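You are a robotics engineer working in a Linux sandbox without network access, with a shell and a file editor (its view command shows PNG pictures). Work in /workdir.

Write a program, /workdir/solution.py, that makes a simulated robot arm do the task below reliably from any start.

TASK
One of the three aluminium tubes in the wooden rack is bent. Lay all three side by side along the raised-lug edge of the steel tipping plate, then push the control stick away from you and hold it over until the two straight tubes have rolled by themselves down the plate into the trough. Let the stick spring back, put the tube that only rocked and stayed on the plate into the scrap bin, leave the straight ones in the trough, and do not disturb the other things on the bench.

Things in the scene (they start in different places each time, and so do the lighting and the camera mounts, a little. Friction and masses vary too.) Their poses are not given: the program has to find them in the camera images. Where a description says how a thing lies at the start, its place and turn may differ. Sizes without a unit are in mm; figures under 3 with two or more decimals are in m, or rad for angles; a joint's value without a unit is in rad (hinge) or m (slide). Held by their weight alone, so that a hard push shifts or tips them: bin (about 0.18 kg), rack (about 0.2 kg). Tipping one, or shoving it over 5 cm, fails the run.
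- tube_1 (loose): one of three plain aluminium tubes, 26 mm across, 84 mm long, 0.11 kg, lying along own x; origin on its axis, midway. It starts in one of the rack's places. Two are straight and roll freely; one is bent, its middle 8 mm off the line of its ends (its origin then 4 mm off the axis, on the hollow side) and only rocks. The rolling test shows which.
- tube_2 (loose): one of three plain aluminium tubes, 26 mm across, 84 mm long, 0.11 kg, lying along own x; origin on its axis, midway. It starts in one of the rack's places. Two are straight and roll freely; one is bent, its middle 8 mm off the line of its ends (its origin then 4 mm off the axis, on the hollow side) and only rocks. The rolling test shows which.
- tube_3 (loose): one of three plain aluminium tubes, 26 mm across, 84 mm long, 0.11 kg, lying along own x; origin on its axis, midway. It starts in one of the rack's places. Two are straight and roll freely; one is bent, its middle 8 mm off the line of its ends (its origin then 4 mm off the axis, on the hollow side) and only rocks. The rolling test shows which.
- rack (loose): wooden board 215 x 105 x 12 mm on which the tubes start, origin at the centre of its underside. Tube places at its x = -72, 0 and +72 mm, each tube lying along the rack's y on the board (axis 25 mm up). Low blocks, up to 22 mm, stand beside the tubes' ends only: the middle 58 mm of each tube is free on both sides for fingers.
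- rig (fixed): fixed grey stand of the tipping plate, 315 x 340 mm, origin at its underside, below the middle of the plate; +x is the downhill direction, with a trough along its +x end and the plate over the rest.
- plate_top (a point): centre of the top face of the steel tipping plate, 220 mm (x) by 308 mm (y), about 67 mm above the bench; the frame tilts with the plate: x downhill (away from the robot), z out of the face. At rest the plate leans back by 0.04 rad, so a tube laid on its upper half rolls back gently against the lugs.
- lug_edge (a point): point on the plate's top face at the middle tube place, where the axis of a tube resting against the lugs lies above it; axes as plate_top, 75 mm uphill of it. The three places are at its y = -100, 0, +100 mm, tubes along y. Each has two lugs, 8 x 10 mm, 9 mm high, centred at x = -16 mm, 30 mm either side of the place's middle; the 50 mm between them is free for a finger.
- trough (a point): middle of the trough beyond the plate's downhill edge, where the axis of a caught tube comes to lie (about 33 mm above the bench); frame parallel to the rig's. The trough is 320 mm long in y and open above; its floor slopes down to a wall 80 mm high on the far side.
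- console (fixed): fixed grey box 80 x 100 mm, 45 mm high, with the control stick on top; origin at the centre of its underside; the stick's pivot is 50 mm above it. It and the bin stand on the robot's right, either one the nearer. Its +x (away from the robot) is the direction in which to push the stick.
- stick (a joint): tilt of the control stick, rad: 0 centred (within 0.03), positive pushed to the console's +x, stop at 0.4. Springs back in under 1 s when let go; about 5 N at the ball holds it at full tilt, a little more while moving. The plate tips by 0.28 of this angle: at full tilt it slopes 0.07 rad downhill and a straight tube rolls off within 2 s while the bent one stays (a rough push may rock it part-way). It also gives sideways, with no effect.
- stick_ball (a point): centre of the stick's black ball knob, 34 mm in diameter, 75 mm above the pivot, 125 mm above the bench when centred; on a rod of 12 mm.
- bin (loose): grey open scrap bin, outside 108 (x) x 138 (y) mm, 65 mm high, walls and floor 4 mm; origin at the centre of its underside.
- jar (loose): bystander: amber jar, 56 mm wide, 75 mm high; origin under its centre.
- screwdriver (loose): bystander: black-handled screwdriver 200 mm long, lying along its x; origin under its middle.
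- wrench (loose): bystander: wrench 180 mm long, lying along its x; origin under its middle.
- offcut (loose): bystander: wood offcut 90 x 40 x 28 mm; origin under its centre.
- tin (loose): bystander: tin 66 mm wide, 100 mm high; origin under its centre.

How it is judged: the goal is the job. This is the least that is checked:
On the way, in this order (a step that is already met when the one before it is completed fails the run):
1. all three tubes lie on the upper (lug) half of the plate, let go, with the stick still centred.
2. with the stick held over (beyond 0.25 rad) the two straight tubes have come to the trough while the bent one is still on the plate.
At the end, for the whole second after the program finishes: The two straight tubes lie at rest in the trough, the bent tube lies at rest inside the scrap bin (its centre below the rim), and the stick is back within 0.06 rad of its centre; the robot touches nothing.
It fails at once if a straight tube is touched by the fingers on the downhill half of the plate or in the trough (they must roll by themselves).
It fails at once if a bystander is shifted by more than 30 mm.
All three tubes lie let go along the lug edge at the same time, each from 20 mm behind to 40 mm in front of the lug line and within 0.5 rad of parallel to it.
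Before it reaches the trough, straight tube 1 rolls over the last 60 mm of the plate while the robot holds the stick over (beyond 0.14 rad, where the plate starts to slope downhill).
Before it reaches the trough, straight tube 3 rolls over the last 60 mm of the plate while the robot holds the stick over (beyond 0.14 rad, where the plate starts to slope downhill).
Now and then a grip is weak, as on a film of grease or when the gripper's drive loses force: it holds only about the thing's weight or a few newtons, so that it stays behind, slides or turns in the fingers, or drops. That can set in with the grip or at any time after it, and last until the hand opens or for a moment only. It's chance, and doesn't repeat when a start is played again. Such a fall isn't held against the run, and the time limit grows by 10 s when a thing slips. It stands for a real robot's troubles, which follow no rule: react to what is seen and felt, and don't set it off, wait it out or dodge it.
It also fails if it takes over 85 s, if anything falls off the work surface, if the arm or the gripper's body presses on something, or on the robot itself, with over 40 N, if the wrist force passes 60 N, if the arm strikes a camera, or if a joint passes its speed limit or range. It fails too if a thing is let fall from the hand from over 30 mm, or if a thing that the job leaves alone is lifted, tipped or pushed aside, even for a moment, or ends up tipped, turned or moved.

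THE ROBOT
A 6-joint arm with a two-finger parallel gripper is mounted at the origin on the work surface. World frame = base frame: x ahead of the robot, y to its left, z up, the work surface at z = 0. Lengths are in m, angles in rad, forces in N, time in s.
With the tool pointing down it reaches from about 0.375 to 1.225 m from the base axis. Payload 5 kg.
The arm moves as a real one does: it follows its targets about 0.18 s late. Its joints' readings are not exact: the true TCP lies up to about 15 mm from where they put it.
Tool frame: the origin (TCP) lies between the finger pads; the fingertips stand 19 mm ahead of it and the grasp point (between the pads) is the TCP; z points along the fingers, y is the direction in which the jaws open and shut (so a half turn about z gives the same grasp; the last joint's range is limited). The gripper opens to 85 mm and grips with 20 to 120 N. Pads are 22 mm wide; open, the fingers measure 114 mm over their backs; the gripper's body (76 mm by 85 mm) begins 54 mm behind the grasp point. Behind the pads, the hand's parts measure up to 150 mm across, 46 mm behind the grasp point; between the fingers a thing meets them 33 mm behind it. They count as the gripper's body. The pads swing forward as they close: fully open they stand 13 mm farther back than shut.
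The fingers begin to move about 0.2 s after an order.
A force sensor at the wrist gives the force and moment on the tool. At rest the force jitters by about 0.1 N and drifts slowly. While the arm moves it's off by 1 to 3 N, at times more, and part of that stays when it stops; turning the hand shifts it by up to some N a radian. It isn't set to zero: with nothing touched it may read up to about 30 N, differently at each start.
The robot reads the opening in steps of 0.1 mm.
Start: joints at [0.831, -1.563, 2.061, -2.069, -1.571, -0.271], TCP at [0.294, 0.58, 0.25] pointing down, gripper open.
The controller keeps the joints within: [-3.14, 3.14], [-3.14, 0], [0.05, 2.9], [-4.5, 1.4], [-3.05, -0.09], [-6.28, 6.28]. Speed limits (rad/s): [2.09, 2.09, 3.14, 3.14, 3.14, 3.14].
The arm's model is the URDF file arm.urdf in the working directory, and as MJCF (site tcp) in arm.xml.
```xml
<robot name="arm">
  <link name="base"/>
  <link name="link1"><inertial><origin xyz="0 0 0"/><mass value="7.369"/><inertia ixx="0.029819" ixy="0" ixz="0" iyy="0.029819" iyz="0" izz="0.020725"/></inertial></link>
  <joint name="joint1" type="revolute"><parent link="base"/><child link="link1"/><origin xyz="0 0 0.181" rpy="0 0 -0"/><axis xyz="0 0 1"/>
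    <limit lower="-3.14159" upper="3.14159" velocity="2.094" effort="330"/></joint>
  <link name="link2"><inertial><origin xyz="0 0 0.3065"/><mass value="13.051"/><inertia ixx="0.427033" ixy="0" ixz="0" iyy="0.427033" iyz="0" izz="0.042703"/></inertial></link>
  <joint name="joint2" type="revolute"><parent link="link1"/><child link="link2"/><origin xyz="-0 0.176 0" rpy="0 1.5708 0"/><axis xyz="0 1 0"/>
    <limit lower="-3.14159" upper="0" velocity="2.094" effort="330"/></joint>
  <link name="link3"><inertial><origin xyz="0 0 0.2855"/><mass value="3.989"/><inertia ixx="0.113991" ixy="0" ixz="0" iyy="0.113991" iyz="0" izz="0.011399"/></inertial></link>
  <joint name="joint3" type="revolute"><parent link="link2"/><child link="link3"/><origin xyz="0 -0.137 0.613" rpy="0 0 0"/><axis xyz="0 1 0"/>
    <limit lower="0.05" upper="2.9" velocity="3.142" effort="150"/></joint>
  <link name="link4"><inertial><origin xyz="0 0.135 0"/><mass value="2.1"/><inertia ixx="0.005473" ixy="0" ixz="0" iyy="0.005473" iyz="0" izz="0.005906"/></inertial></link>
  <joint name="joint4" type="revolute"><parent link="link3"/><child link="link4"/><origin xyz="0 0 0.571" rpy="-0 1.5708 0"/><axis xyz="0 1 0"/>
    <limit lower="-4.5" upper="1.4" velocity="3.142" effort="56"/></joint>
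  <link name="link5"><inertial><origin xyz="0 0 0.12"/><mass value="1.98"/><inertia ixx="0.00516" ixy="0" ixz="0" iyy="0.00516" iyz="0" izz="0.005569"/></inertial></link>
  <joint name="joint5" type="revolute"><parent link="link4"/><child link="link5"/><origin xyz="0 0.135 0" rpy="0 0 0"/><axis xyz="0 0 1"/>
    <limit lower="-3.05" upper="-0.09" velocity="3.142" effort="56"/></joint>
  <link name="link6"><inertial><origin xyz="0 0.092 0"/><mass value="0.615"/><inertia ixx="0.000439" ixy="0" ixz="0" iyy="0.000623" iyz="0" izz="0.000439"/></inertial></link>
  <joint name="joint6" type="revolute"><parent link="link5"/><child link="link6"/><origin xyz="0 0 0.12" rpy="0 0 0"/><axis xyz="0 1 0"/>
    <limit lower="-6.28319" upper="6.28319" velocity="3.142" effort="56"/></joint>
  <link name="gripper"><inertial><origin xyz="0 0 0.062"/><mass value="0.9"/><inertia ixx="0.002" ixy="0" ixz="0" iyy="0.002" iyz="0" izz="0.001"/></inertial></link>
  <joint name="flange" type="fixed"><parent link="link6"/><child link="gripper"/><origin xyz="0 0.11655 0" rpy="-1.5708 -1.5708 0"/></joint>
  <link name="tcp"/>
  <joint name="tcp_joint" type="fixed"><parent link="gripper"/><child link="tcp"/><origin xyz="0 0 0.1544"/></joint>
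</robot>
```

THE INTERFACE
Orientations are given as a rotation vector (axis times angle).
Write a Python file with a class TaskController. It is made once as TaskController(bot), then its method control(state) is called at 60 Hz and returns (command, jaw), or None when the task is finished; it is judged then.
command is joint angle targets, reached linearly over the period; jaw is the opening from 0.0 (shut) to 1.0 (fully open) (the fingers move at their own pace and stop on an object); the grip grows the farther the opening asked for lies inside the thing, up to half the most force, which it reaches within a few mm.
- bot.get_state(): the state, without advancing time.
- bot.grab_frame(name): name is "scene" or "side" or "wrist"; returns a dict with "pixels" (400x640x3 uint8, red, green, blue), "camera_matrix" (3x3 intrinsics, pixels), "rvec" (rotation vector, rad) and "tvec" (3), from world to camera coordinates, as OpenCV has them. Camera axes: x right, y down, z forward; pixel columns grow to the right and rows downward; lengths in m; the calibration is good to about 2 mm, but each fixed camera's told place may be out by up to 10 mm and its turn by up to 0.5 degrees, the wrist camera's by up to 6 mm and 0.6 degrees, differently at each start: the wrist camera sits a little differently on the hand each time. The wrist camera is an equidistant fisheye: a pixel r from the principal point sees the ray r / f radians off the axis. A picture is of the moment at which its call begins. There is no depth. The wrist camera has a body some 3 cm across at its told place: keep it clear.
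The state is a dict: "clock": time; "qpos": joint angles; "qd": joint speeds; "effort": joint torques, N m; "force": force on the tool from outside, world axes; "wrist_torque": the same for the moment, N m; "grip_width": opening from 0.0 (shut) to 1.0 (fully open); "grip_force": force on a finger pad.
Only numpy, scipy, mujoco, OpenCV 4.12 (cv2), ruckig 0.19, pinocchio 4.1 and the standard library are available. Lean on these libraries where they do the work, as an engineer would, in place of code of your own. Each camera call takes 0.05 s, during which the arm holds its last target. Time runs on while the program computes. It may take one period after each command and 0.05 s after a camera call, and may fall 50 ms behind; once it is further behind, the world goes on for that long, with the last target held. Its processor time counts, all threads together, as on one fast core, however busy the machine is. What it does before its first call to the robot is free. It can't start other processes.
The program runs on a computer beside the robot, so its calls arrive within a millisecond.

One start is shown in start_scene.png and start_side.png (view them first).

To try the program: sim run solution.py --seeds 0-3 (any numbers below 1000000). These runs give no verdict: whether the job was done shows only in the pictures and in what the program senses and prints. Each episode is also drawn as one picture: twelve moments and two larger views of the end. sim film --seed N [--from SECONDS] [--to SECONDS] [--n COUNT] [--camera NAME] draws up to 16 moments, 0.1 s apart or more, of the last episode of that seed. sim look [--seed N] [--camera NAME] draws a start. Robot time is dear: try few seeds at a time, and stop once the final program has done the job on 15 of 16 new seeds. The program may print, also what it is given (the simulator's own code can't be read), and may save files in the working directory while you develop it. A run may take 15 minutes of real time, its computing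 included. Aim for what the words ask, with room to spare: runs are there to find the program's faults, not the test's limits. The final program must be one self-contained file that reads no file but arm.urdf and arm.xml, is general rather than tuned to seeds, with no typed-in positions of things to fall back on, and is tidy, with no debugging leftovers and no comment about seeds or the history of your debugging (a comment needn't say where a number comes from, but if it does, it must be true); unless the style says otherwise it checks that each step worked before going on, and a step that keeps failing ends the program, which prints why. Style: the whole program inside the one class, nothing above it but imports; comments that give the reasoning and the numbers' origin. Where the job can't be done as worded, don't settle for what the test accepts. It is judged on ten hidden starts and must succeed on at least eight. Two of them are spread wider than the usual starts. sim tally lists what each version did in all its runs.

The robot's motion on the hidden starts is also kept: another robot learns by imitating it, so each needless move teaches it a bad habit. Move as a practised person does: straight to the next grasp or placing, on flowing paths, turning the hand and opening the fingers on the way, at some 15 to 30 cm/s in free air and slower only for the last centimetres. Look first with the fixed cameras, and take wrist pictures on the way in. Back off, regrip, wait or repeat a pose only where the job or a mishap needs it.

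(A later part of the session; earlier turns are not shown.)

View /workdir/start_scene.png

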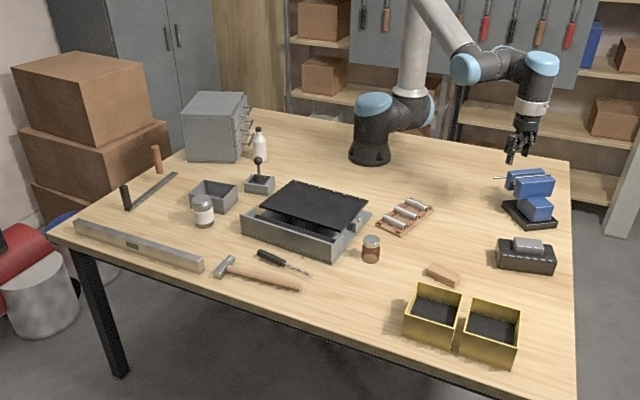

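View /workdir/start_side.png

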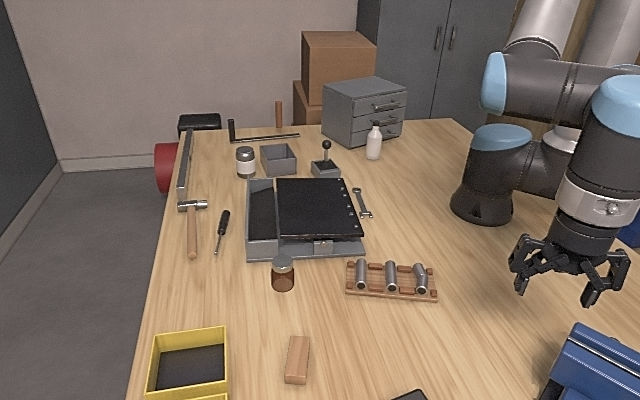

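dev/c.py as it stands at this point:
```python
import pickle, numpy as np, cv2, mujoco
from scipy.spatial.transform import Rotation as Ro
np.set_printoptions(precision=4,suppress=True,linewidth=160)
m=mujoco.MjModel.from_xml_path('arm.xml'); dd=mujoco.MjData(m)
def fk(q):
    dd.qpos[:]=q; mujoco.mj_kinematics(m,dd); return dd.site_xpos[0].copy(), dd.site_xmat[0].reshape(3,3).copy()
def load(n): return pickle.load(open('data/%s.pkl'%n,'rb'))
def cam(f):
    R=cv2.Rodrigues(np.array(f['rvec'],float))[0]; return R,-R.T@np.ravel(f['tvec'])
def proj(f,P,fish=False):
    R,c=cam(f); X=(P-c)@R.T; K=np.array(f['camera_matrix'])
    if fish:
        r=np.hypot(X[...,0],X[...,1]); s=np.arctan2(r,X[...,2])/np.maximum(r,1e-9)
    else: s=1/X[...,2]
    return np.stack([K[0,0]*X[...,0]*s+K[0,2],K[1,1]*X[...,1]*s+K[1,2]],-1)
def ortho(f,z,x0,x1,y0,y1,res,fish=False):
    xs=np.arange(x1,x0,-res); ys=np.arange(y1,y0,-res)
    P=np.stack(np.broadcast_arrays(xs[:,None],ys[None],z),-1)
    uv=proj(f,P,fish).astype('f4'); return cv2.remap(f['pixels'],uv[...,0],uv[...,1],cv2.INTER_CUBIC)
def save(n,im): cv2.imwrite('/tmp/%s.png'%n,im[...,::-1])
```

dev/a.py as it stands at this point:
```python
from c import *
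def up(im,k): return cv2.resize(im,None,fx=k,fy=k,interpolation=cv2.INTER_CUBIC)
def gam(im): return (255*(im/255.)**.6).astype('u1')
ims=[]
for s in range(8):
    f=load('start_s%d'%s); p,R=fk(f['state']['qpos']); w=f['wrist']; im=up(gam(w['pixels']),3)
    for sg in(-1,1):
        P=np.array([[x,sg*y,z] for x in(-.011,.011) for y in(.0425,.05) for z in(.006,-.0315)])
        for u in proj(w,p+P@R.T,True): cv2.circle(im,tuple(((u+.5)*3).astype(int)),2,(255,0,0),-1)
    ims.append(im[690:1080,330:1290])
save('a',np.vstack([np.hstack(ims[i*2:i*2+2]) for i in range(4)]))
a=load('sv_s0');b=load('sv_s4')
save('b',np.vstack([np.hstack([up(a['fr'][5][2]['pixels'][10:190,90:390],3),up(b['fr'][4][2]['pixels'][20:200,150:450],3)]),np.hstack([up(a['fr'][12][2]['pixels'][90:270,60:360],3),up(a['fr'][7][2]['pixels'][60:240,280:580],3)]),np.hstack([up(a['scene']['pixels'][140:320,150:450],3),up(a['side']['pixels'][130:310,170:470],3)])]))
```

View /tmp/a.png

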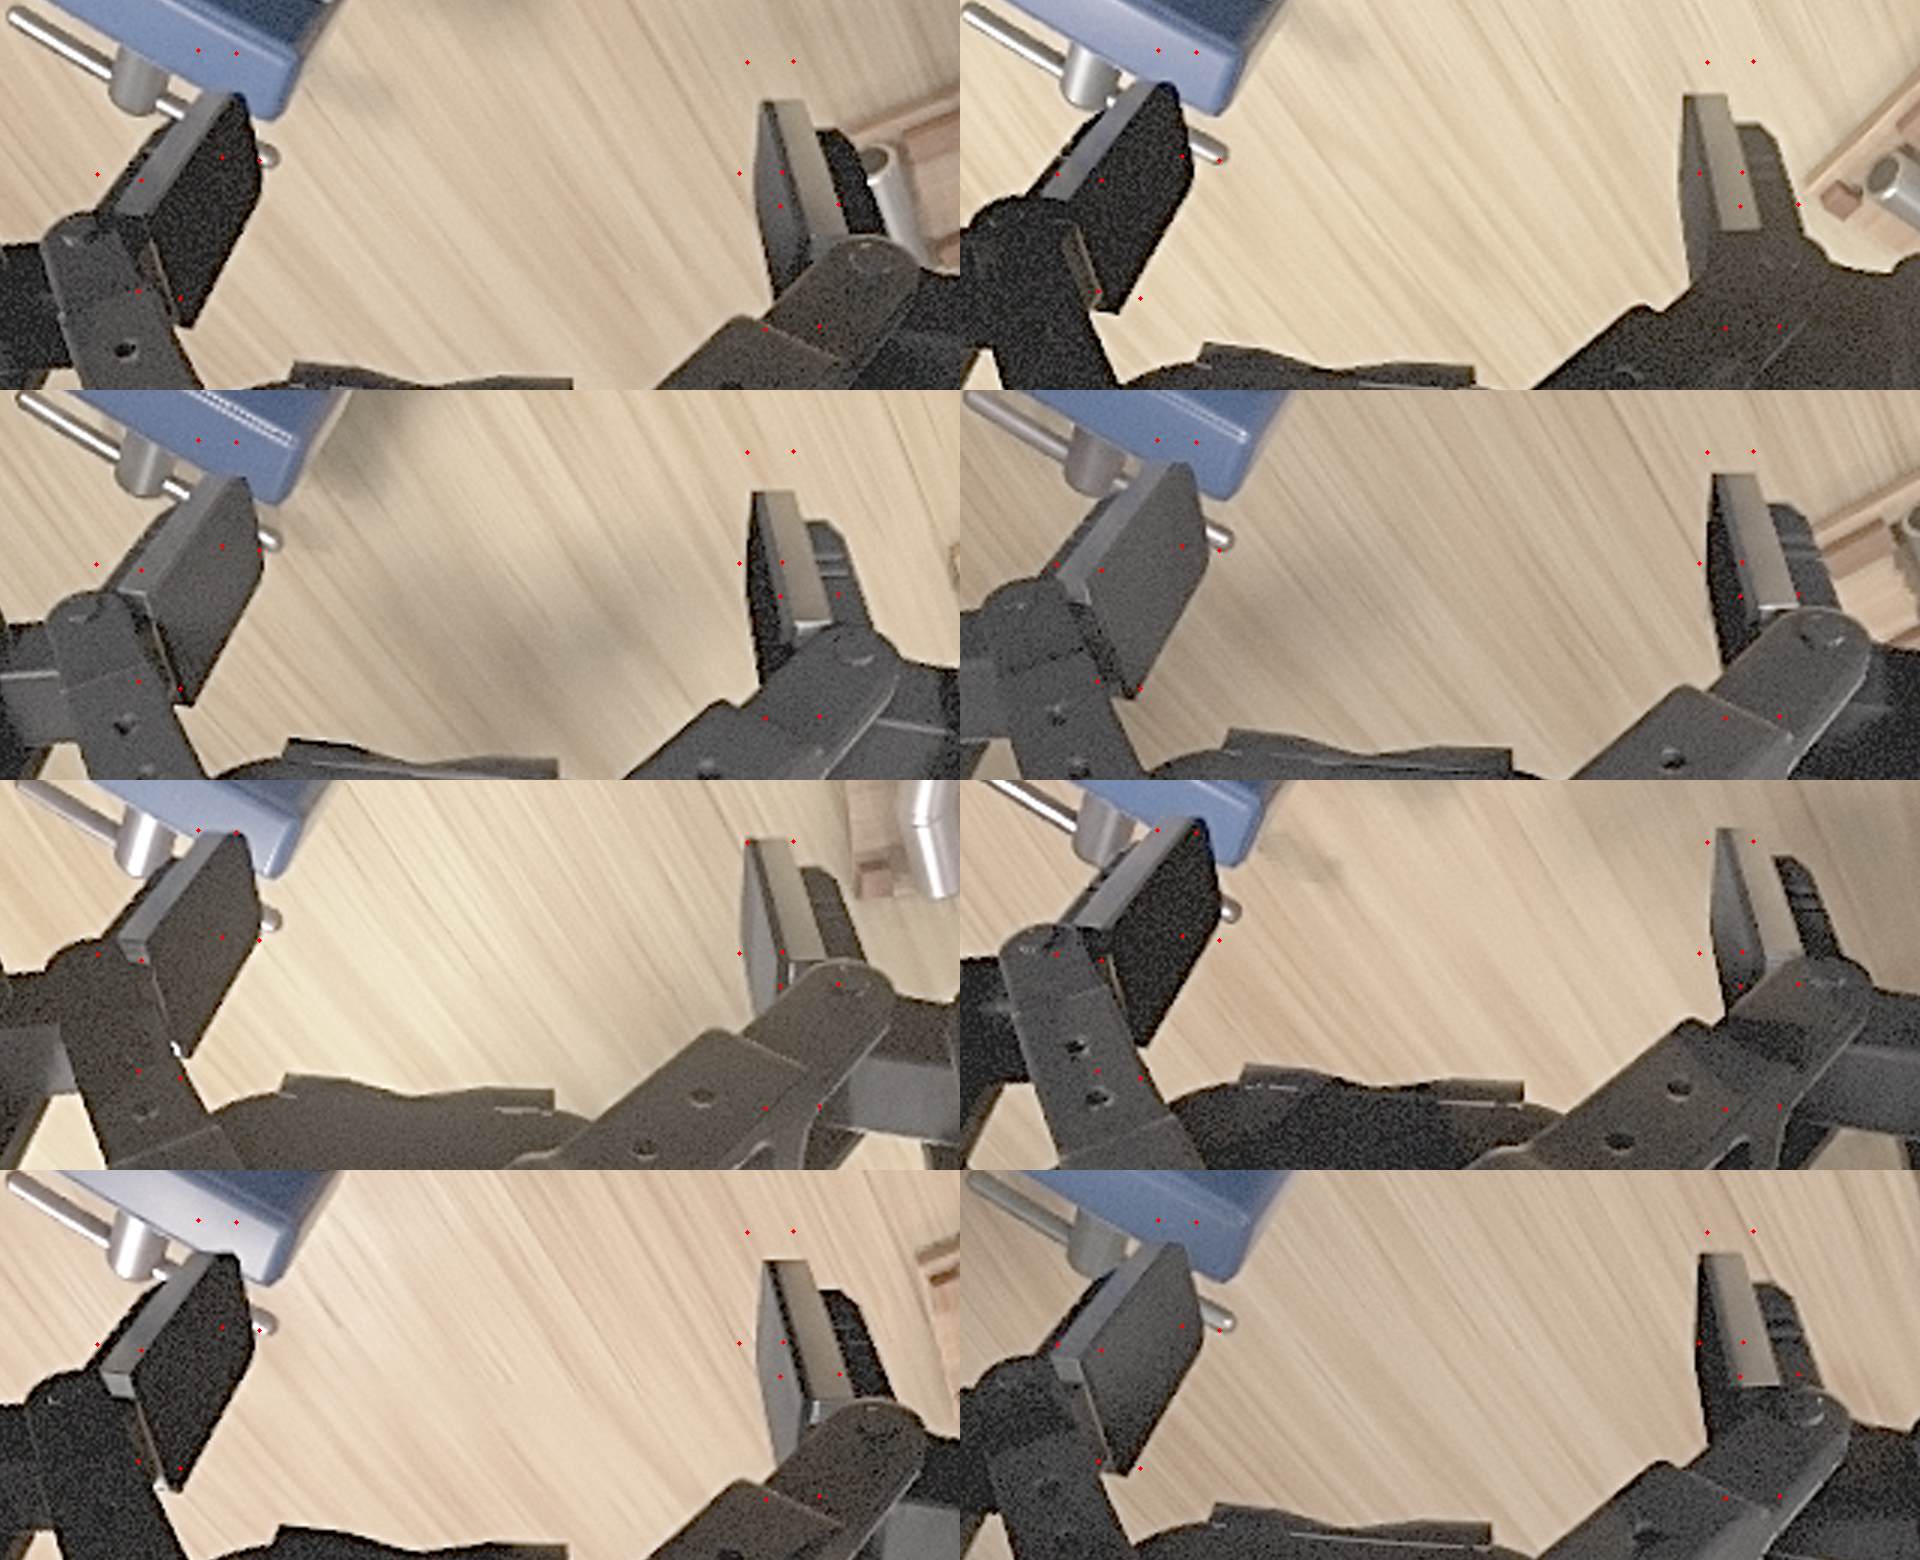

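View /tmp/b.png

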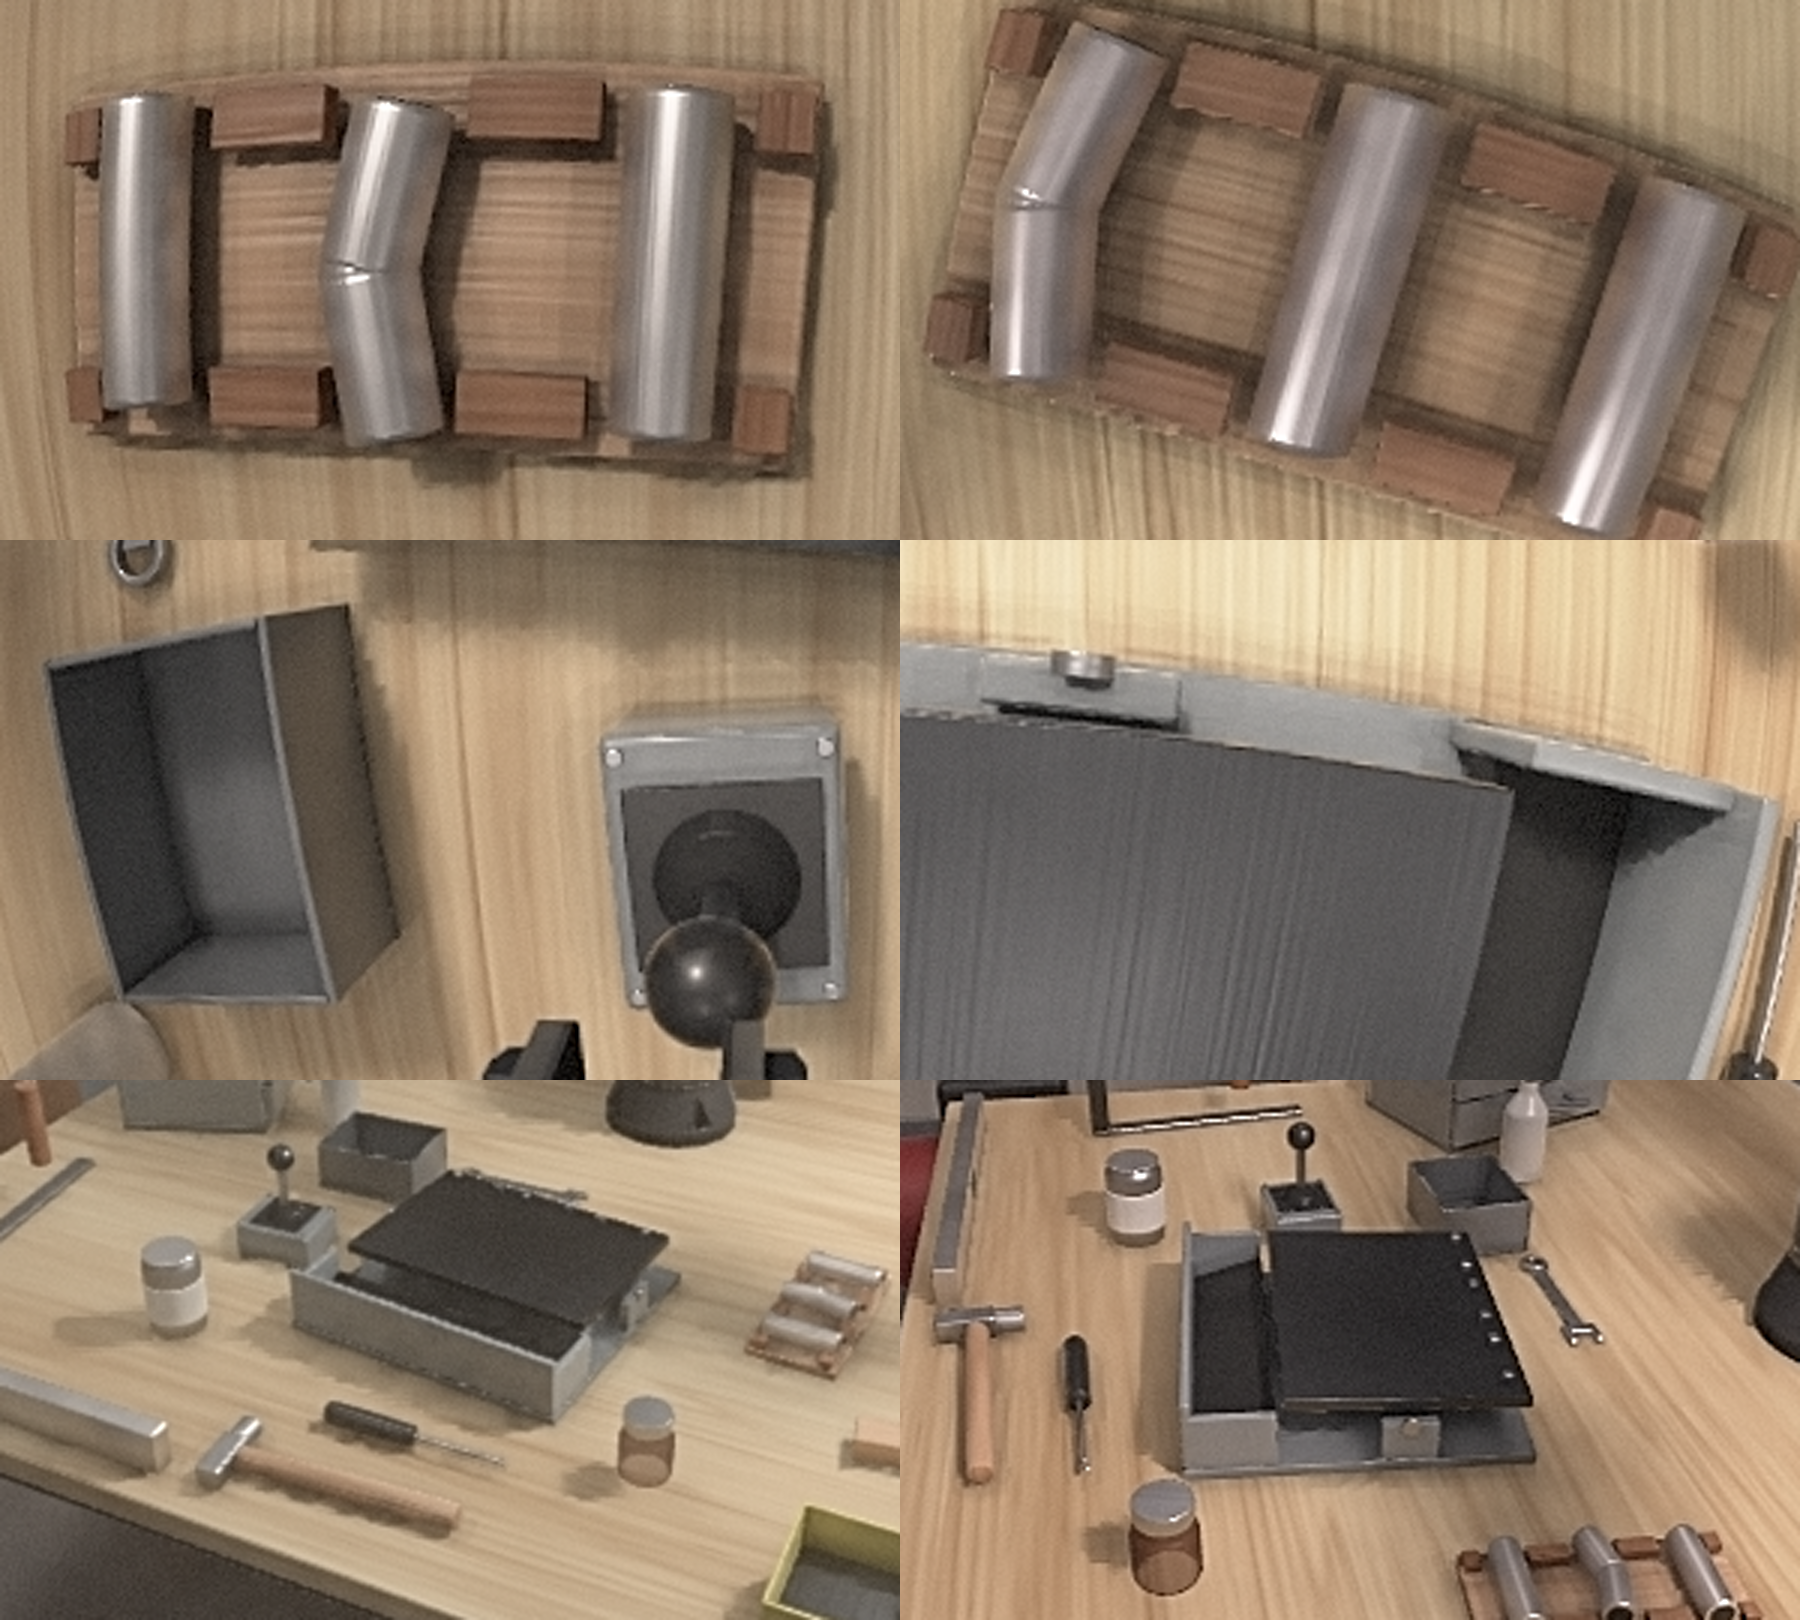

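```bash
cd /workdir; cat > dev/v.py <<'E'
import cv2, numpy as np
from scipy.spatial.transform import Rotation
class V:
    @staticmethod
    def pose(xyz=(0,0,0), yaw=0.0, pitch=0.0):
        T=np.eye(4); T[:3,:3]=Rotation.from_euler("ZY",[yaw,pitch]).as_matrix(); T[:3,3]=xyz; return T
    @staticmethod
    def apply(T,P): return np.asarray(P)@T[:3,:3].T+T[:3,3]
    def make_view(s,frame,fish):
        R=cv2.Rodrigues(np.asarray(frame["rvec"],float))[0]
        T=np.eye(4); T[:3,:3]=R.T; T[:3,3]=-R.T@np.ravel(frame["tvec"])
        rgb=cv2.GaussianBlur(frame["pixels"].astype(np.float32),(0,0),0.7)
        r,g,b=cv2.split(rgb); tot=r+g+b+60
        img=cv2.merge([cv2.log(tot+40),4*(r-b)/tot,6*(r-g)/tot])
        return dict(T=T,K=np.asarray(frame["camera_matrix"]),fish=fish,img=img,rgb=frame["pixels"],screens=[])
    @staticmethod
    def project(v,P):
        X=(P-v["T"][:3,3])@v["T"][:3,:3]; K=v["K"]
        if v["fish"]:
            r=np.hypot(X[...,0],X[...,1])+1e-9; k=np.arctan2(r,X[...,2])/r
        else: k=1/np.maximum(X[...,2],1e-3)
        return X[...,:2]*k[...,None]*[K[0,0],K[1,1]]+K[:2,2]
    def box(s,x,y,z,T=None):
        lo,hi=np.sort([x,y,z]).T/1000
        return (np.eye(4) if T is None else T),lo,hi
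    def box_edges(s,boxes,step):
        out=[]
        for T,lo,hi in boxes:
            for a in range(3):
                n=int(round((hi[a]-lo[a])/step+.2))
                if n==0: continue
                cuts=np.linspace(lo[a],hi[a],n+1); b,c=(a+1)%3,(a+2)%3
                for vb in (lo[b],hi[b]):
                    for vc in (lo[c],hi[c]):
                        e=np.empty((n,2,3)); e[:,0,a]=cuts[:-1]; e[:,1,a]=cuts[1:]; e[...,b]=vb; e[...,c]=vc
                        out.append(s.apply(T,e))
        return np.concatenate(out)
    def hidden(s,P,eye,boxes):
        hid=np.zeros(len(P),bool)
        for T,lo,hi in boxes:
            p=(P-T[:3,3])@T[:3,:3]; d=(eye-T[:3,3])@T[:3,:3]-p+1e-9
            a,b=(lo+2e-4-p)/d,(hi-2e-4-p)/d
            hid|=np.maximum(np.minimum(a,b).max(1),0)<np.minimum(np.maximum(a,b).min(1),1)
        return hid
    def edges(s,v,model,T):
        eye=(v["T"][:3,3]-T[:3,3])@T[:3,:3]
        E=model["edges"]; E=E[~s.hidden(E.mean(1),eye,model["solid"])]
        if "curved" in model: E=np.concatenate([E,model["curved"](eye)])
        E=s.apply(T,E); uv=s.project(v,E.mean(1))
        ok=(uv>4).all(1)&(uv<[635,395]).all(1)&~s.hidden(E.mean(1),v["T"][:3,3],v["screens"])
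        return E[ok]
    def fit(s,v,model,T,sig,reaches=(10,4)):
        T0=T
        for reach in reaches:
            E=s.edges(v,model,T)
            if len(E)<6: return T0,0.0,len(E)
            u=np.linspace(.15,.85,5)[:,None]
            uv=s.project(v,E[:,:1]*(1-u)+E[:,1:]*u)
            t=uv[:,-1]-uv[:,0]; ln=np.linalg.norm(t,axis=1)+1e-9; n=t[:,::-1]*[1,-1]/ln[:,None]
            offs=np.arange(-reach-2,reach+3.)
            at=(uv[:,:,None]+n[:,None,None]*offs[:,None]).astype(np.float32).reshape(len(E),-1,2)
            prof=cv2.remap(v["img"],at,None,cv2.INTER_LINEAR,borderMode=cv2.BORDER_REPLICATE).reshape(len(E),5,-1,3).mean(1)
            g=np.linalg.norm(prof[:,2:]-prof[:,:-2],axis=2)
            l,m,r=g[:,:-2],g[:,1:-1],g[:,2:]
            pos=offs[2:-2]+np.clip(.5*(r-l)/np.maximum(2*m-l-r,1e-6),-.5,.5)
            st=((m>=l)&(m>r))*m**2/(m**2+.12**2)
            M=E.mean(1); h=1e-4; ax=np.eye(3)
            moves=np.concatenate([np.broadcast_to(ax[:,None],(3,)+M.shape),np.cross(ax[:,None],M-T[:3,3])])
            J=(((s.project(v,M+h*moves)-s.project(v,M))/h)*n).sum(2).T
            off=np.r_[T[:3,3]-T0[:3,3],Rotation.from_matrix(T[:3,:3]@T0[:3,:3].T).as_rotvec()]
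            pri=1/np.square(sig); d=np.zeros(6); rows=np.arange(len(E)); lw=np.minimum(ln/5,1)
            for sp in np.geomspace(reach*.6,max(1.,reach*.2),7):
                w=st*np.exp(-.5*((pos-(J@d)[:,None])/sp)**2); k=w.argmax(1); w=w[rows,k]*lw
                W=w/(.7*sp)**2
                d=np.linalg.solve(J.T@(J*W[:,None])+np.diag(pri),J.T@(W*pos[rows,k])-pri*off)
            T=T.copy(); T[:3,3]+=d[:3]; T[:3,:3]=Rotation.from_rotvec(d[3:]).as_matrix()@T[:3,:3]
        return T,w.sum()/lw.sum(),len(E)
    def model(s,boxes,step,solid=(),**k):
        return dict(edges=s.box_edges(boxes,step/1000),solid=list(boxes)+list(solid),**k)
    def draw(s,v,model,T,k=2,im=None):
        if im is None: im=cv2.resize(v["rgb"],None,fx=k,fy=k,interpolation=cv2.INTER_CUBIC)
        E=s.edges(v,model,T); E=E*.7+E[:,::-1]*.3
        for a,b in ((s.project(v,E)+.5)*k*16-8).astype(int): cv2.line(im,tuple(a),tuple(b),(0,255,0),1,cv2.LINE_AA,4)
        return im
E
cat > dev/a.py <<'E'
from c import *
from v import V
s=V()
def rig(p):
    PT=s.pose((0,0,.067),0,-.04)
    b=[s.box((-110,110),(-154,154),(-p['th'],0),PT)]+[s.box((-95,-87),(y-5,y+5),(0,9),PT) for y in(-130,-70,-30,30,70,130)]
    b+=[s.box((p['x0'],p['x0']+315),(-170,170),(0,p['bh'])),s.box((p['w0'],p['w1']),(-p['wy'],p['wy']),(p['bh'],p['wh']))]
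    b+=[s.box((p['s0'],p['w0']),(k*160,k*p['sy']),(p['bh'],p['sh'])) for k in(-1,1)]
    return s.model(b,14)
p=dict(th=8,x0=-115,bh=10,w0=192,w1=200,wy=168,wh=80,s0=112,sy=168,sh=60)
m=rig(p); d=load('sv_s0'); ims=[]
for v in [s.make_view(d['fr'][k][2],True) for k in (7,9)]+[s.make_view(d[n],False) for n in('scene','side')]:
    T,q,n=s.fit(v,m,s.pose((.515,-.0,0),-.11),[.02,.02,.01 if v['fish'] else .001,.01,.01,.1],(25,12,6,4)); print(T[:3,3],Ro.from_matrix(T[:3,:3]).as_rotvec(),q,n)
    ims.append(s.draw(v,m,T,2)[:700,200:1200] if v['fish'] else s.draw(v,m,T,5)[700:1400,1100:2100])
save('a',np.vstack([np.hstack(ims[:2]),np.hstack(ims[2:])]))
E
python dev/a.py
```

View /tmp/a.png

```text
[ 0.5023 -0.0206  0.0076] [-0.0133 -0.0292 -0.1301] 0.2446750325354945 266
[ 0.5042 -0.0074  0.0057] [-0.01    0.0057 -0.0954] 0.3662049639149875 172
[ 0.4773 -0.0257  0.0007] [ 0.0044  0.0015 -0.1051] 0.502133222938597 404
[ 0.4951 -0.0193 -0.0023] [ 0.0036 -0.0102 -0.0883] 0.5502669815312339 375
```

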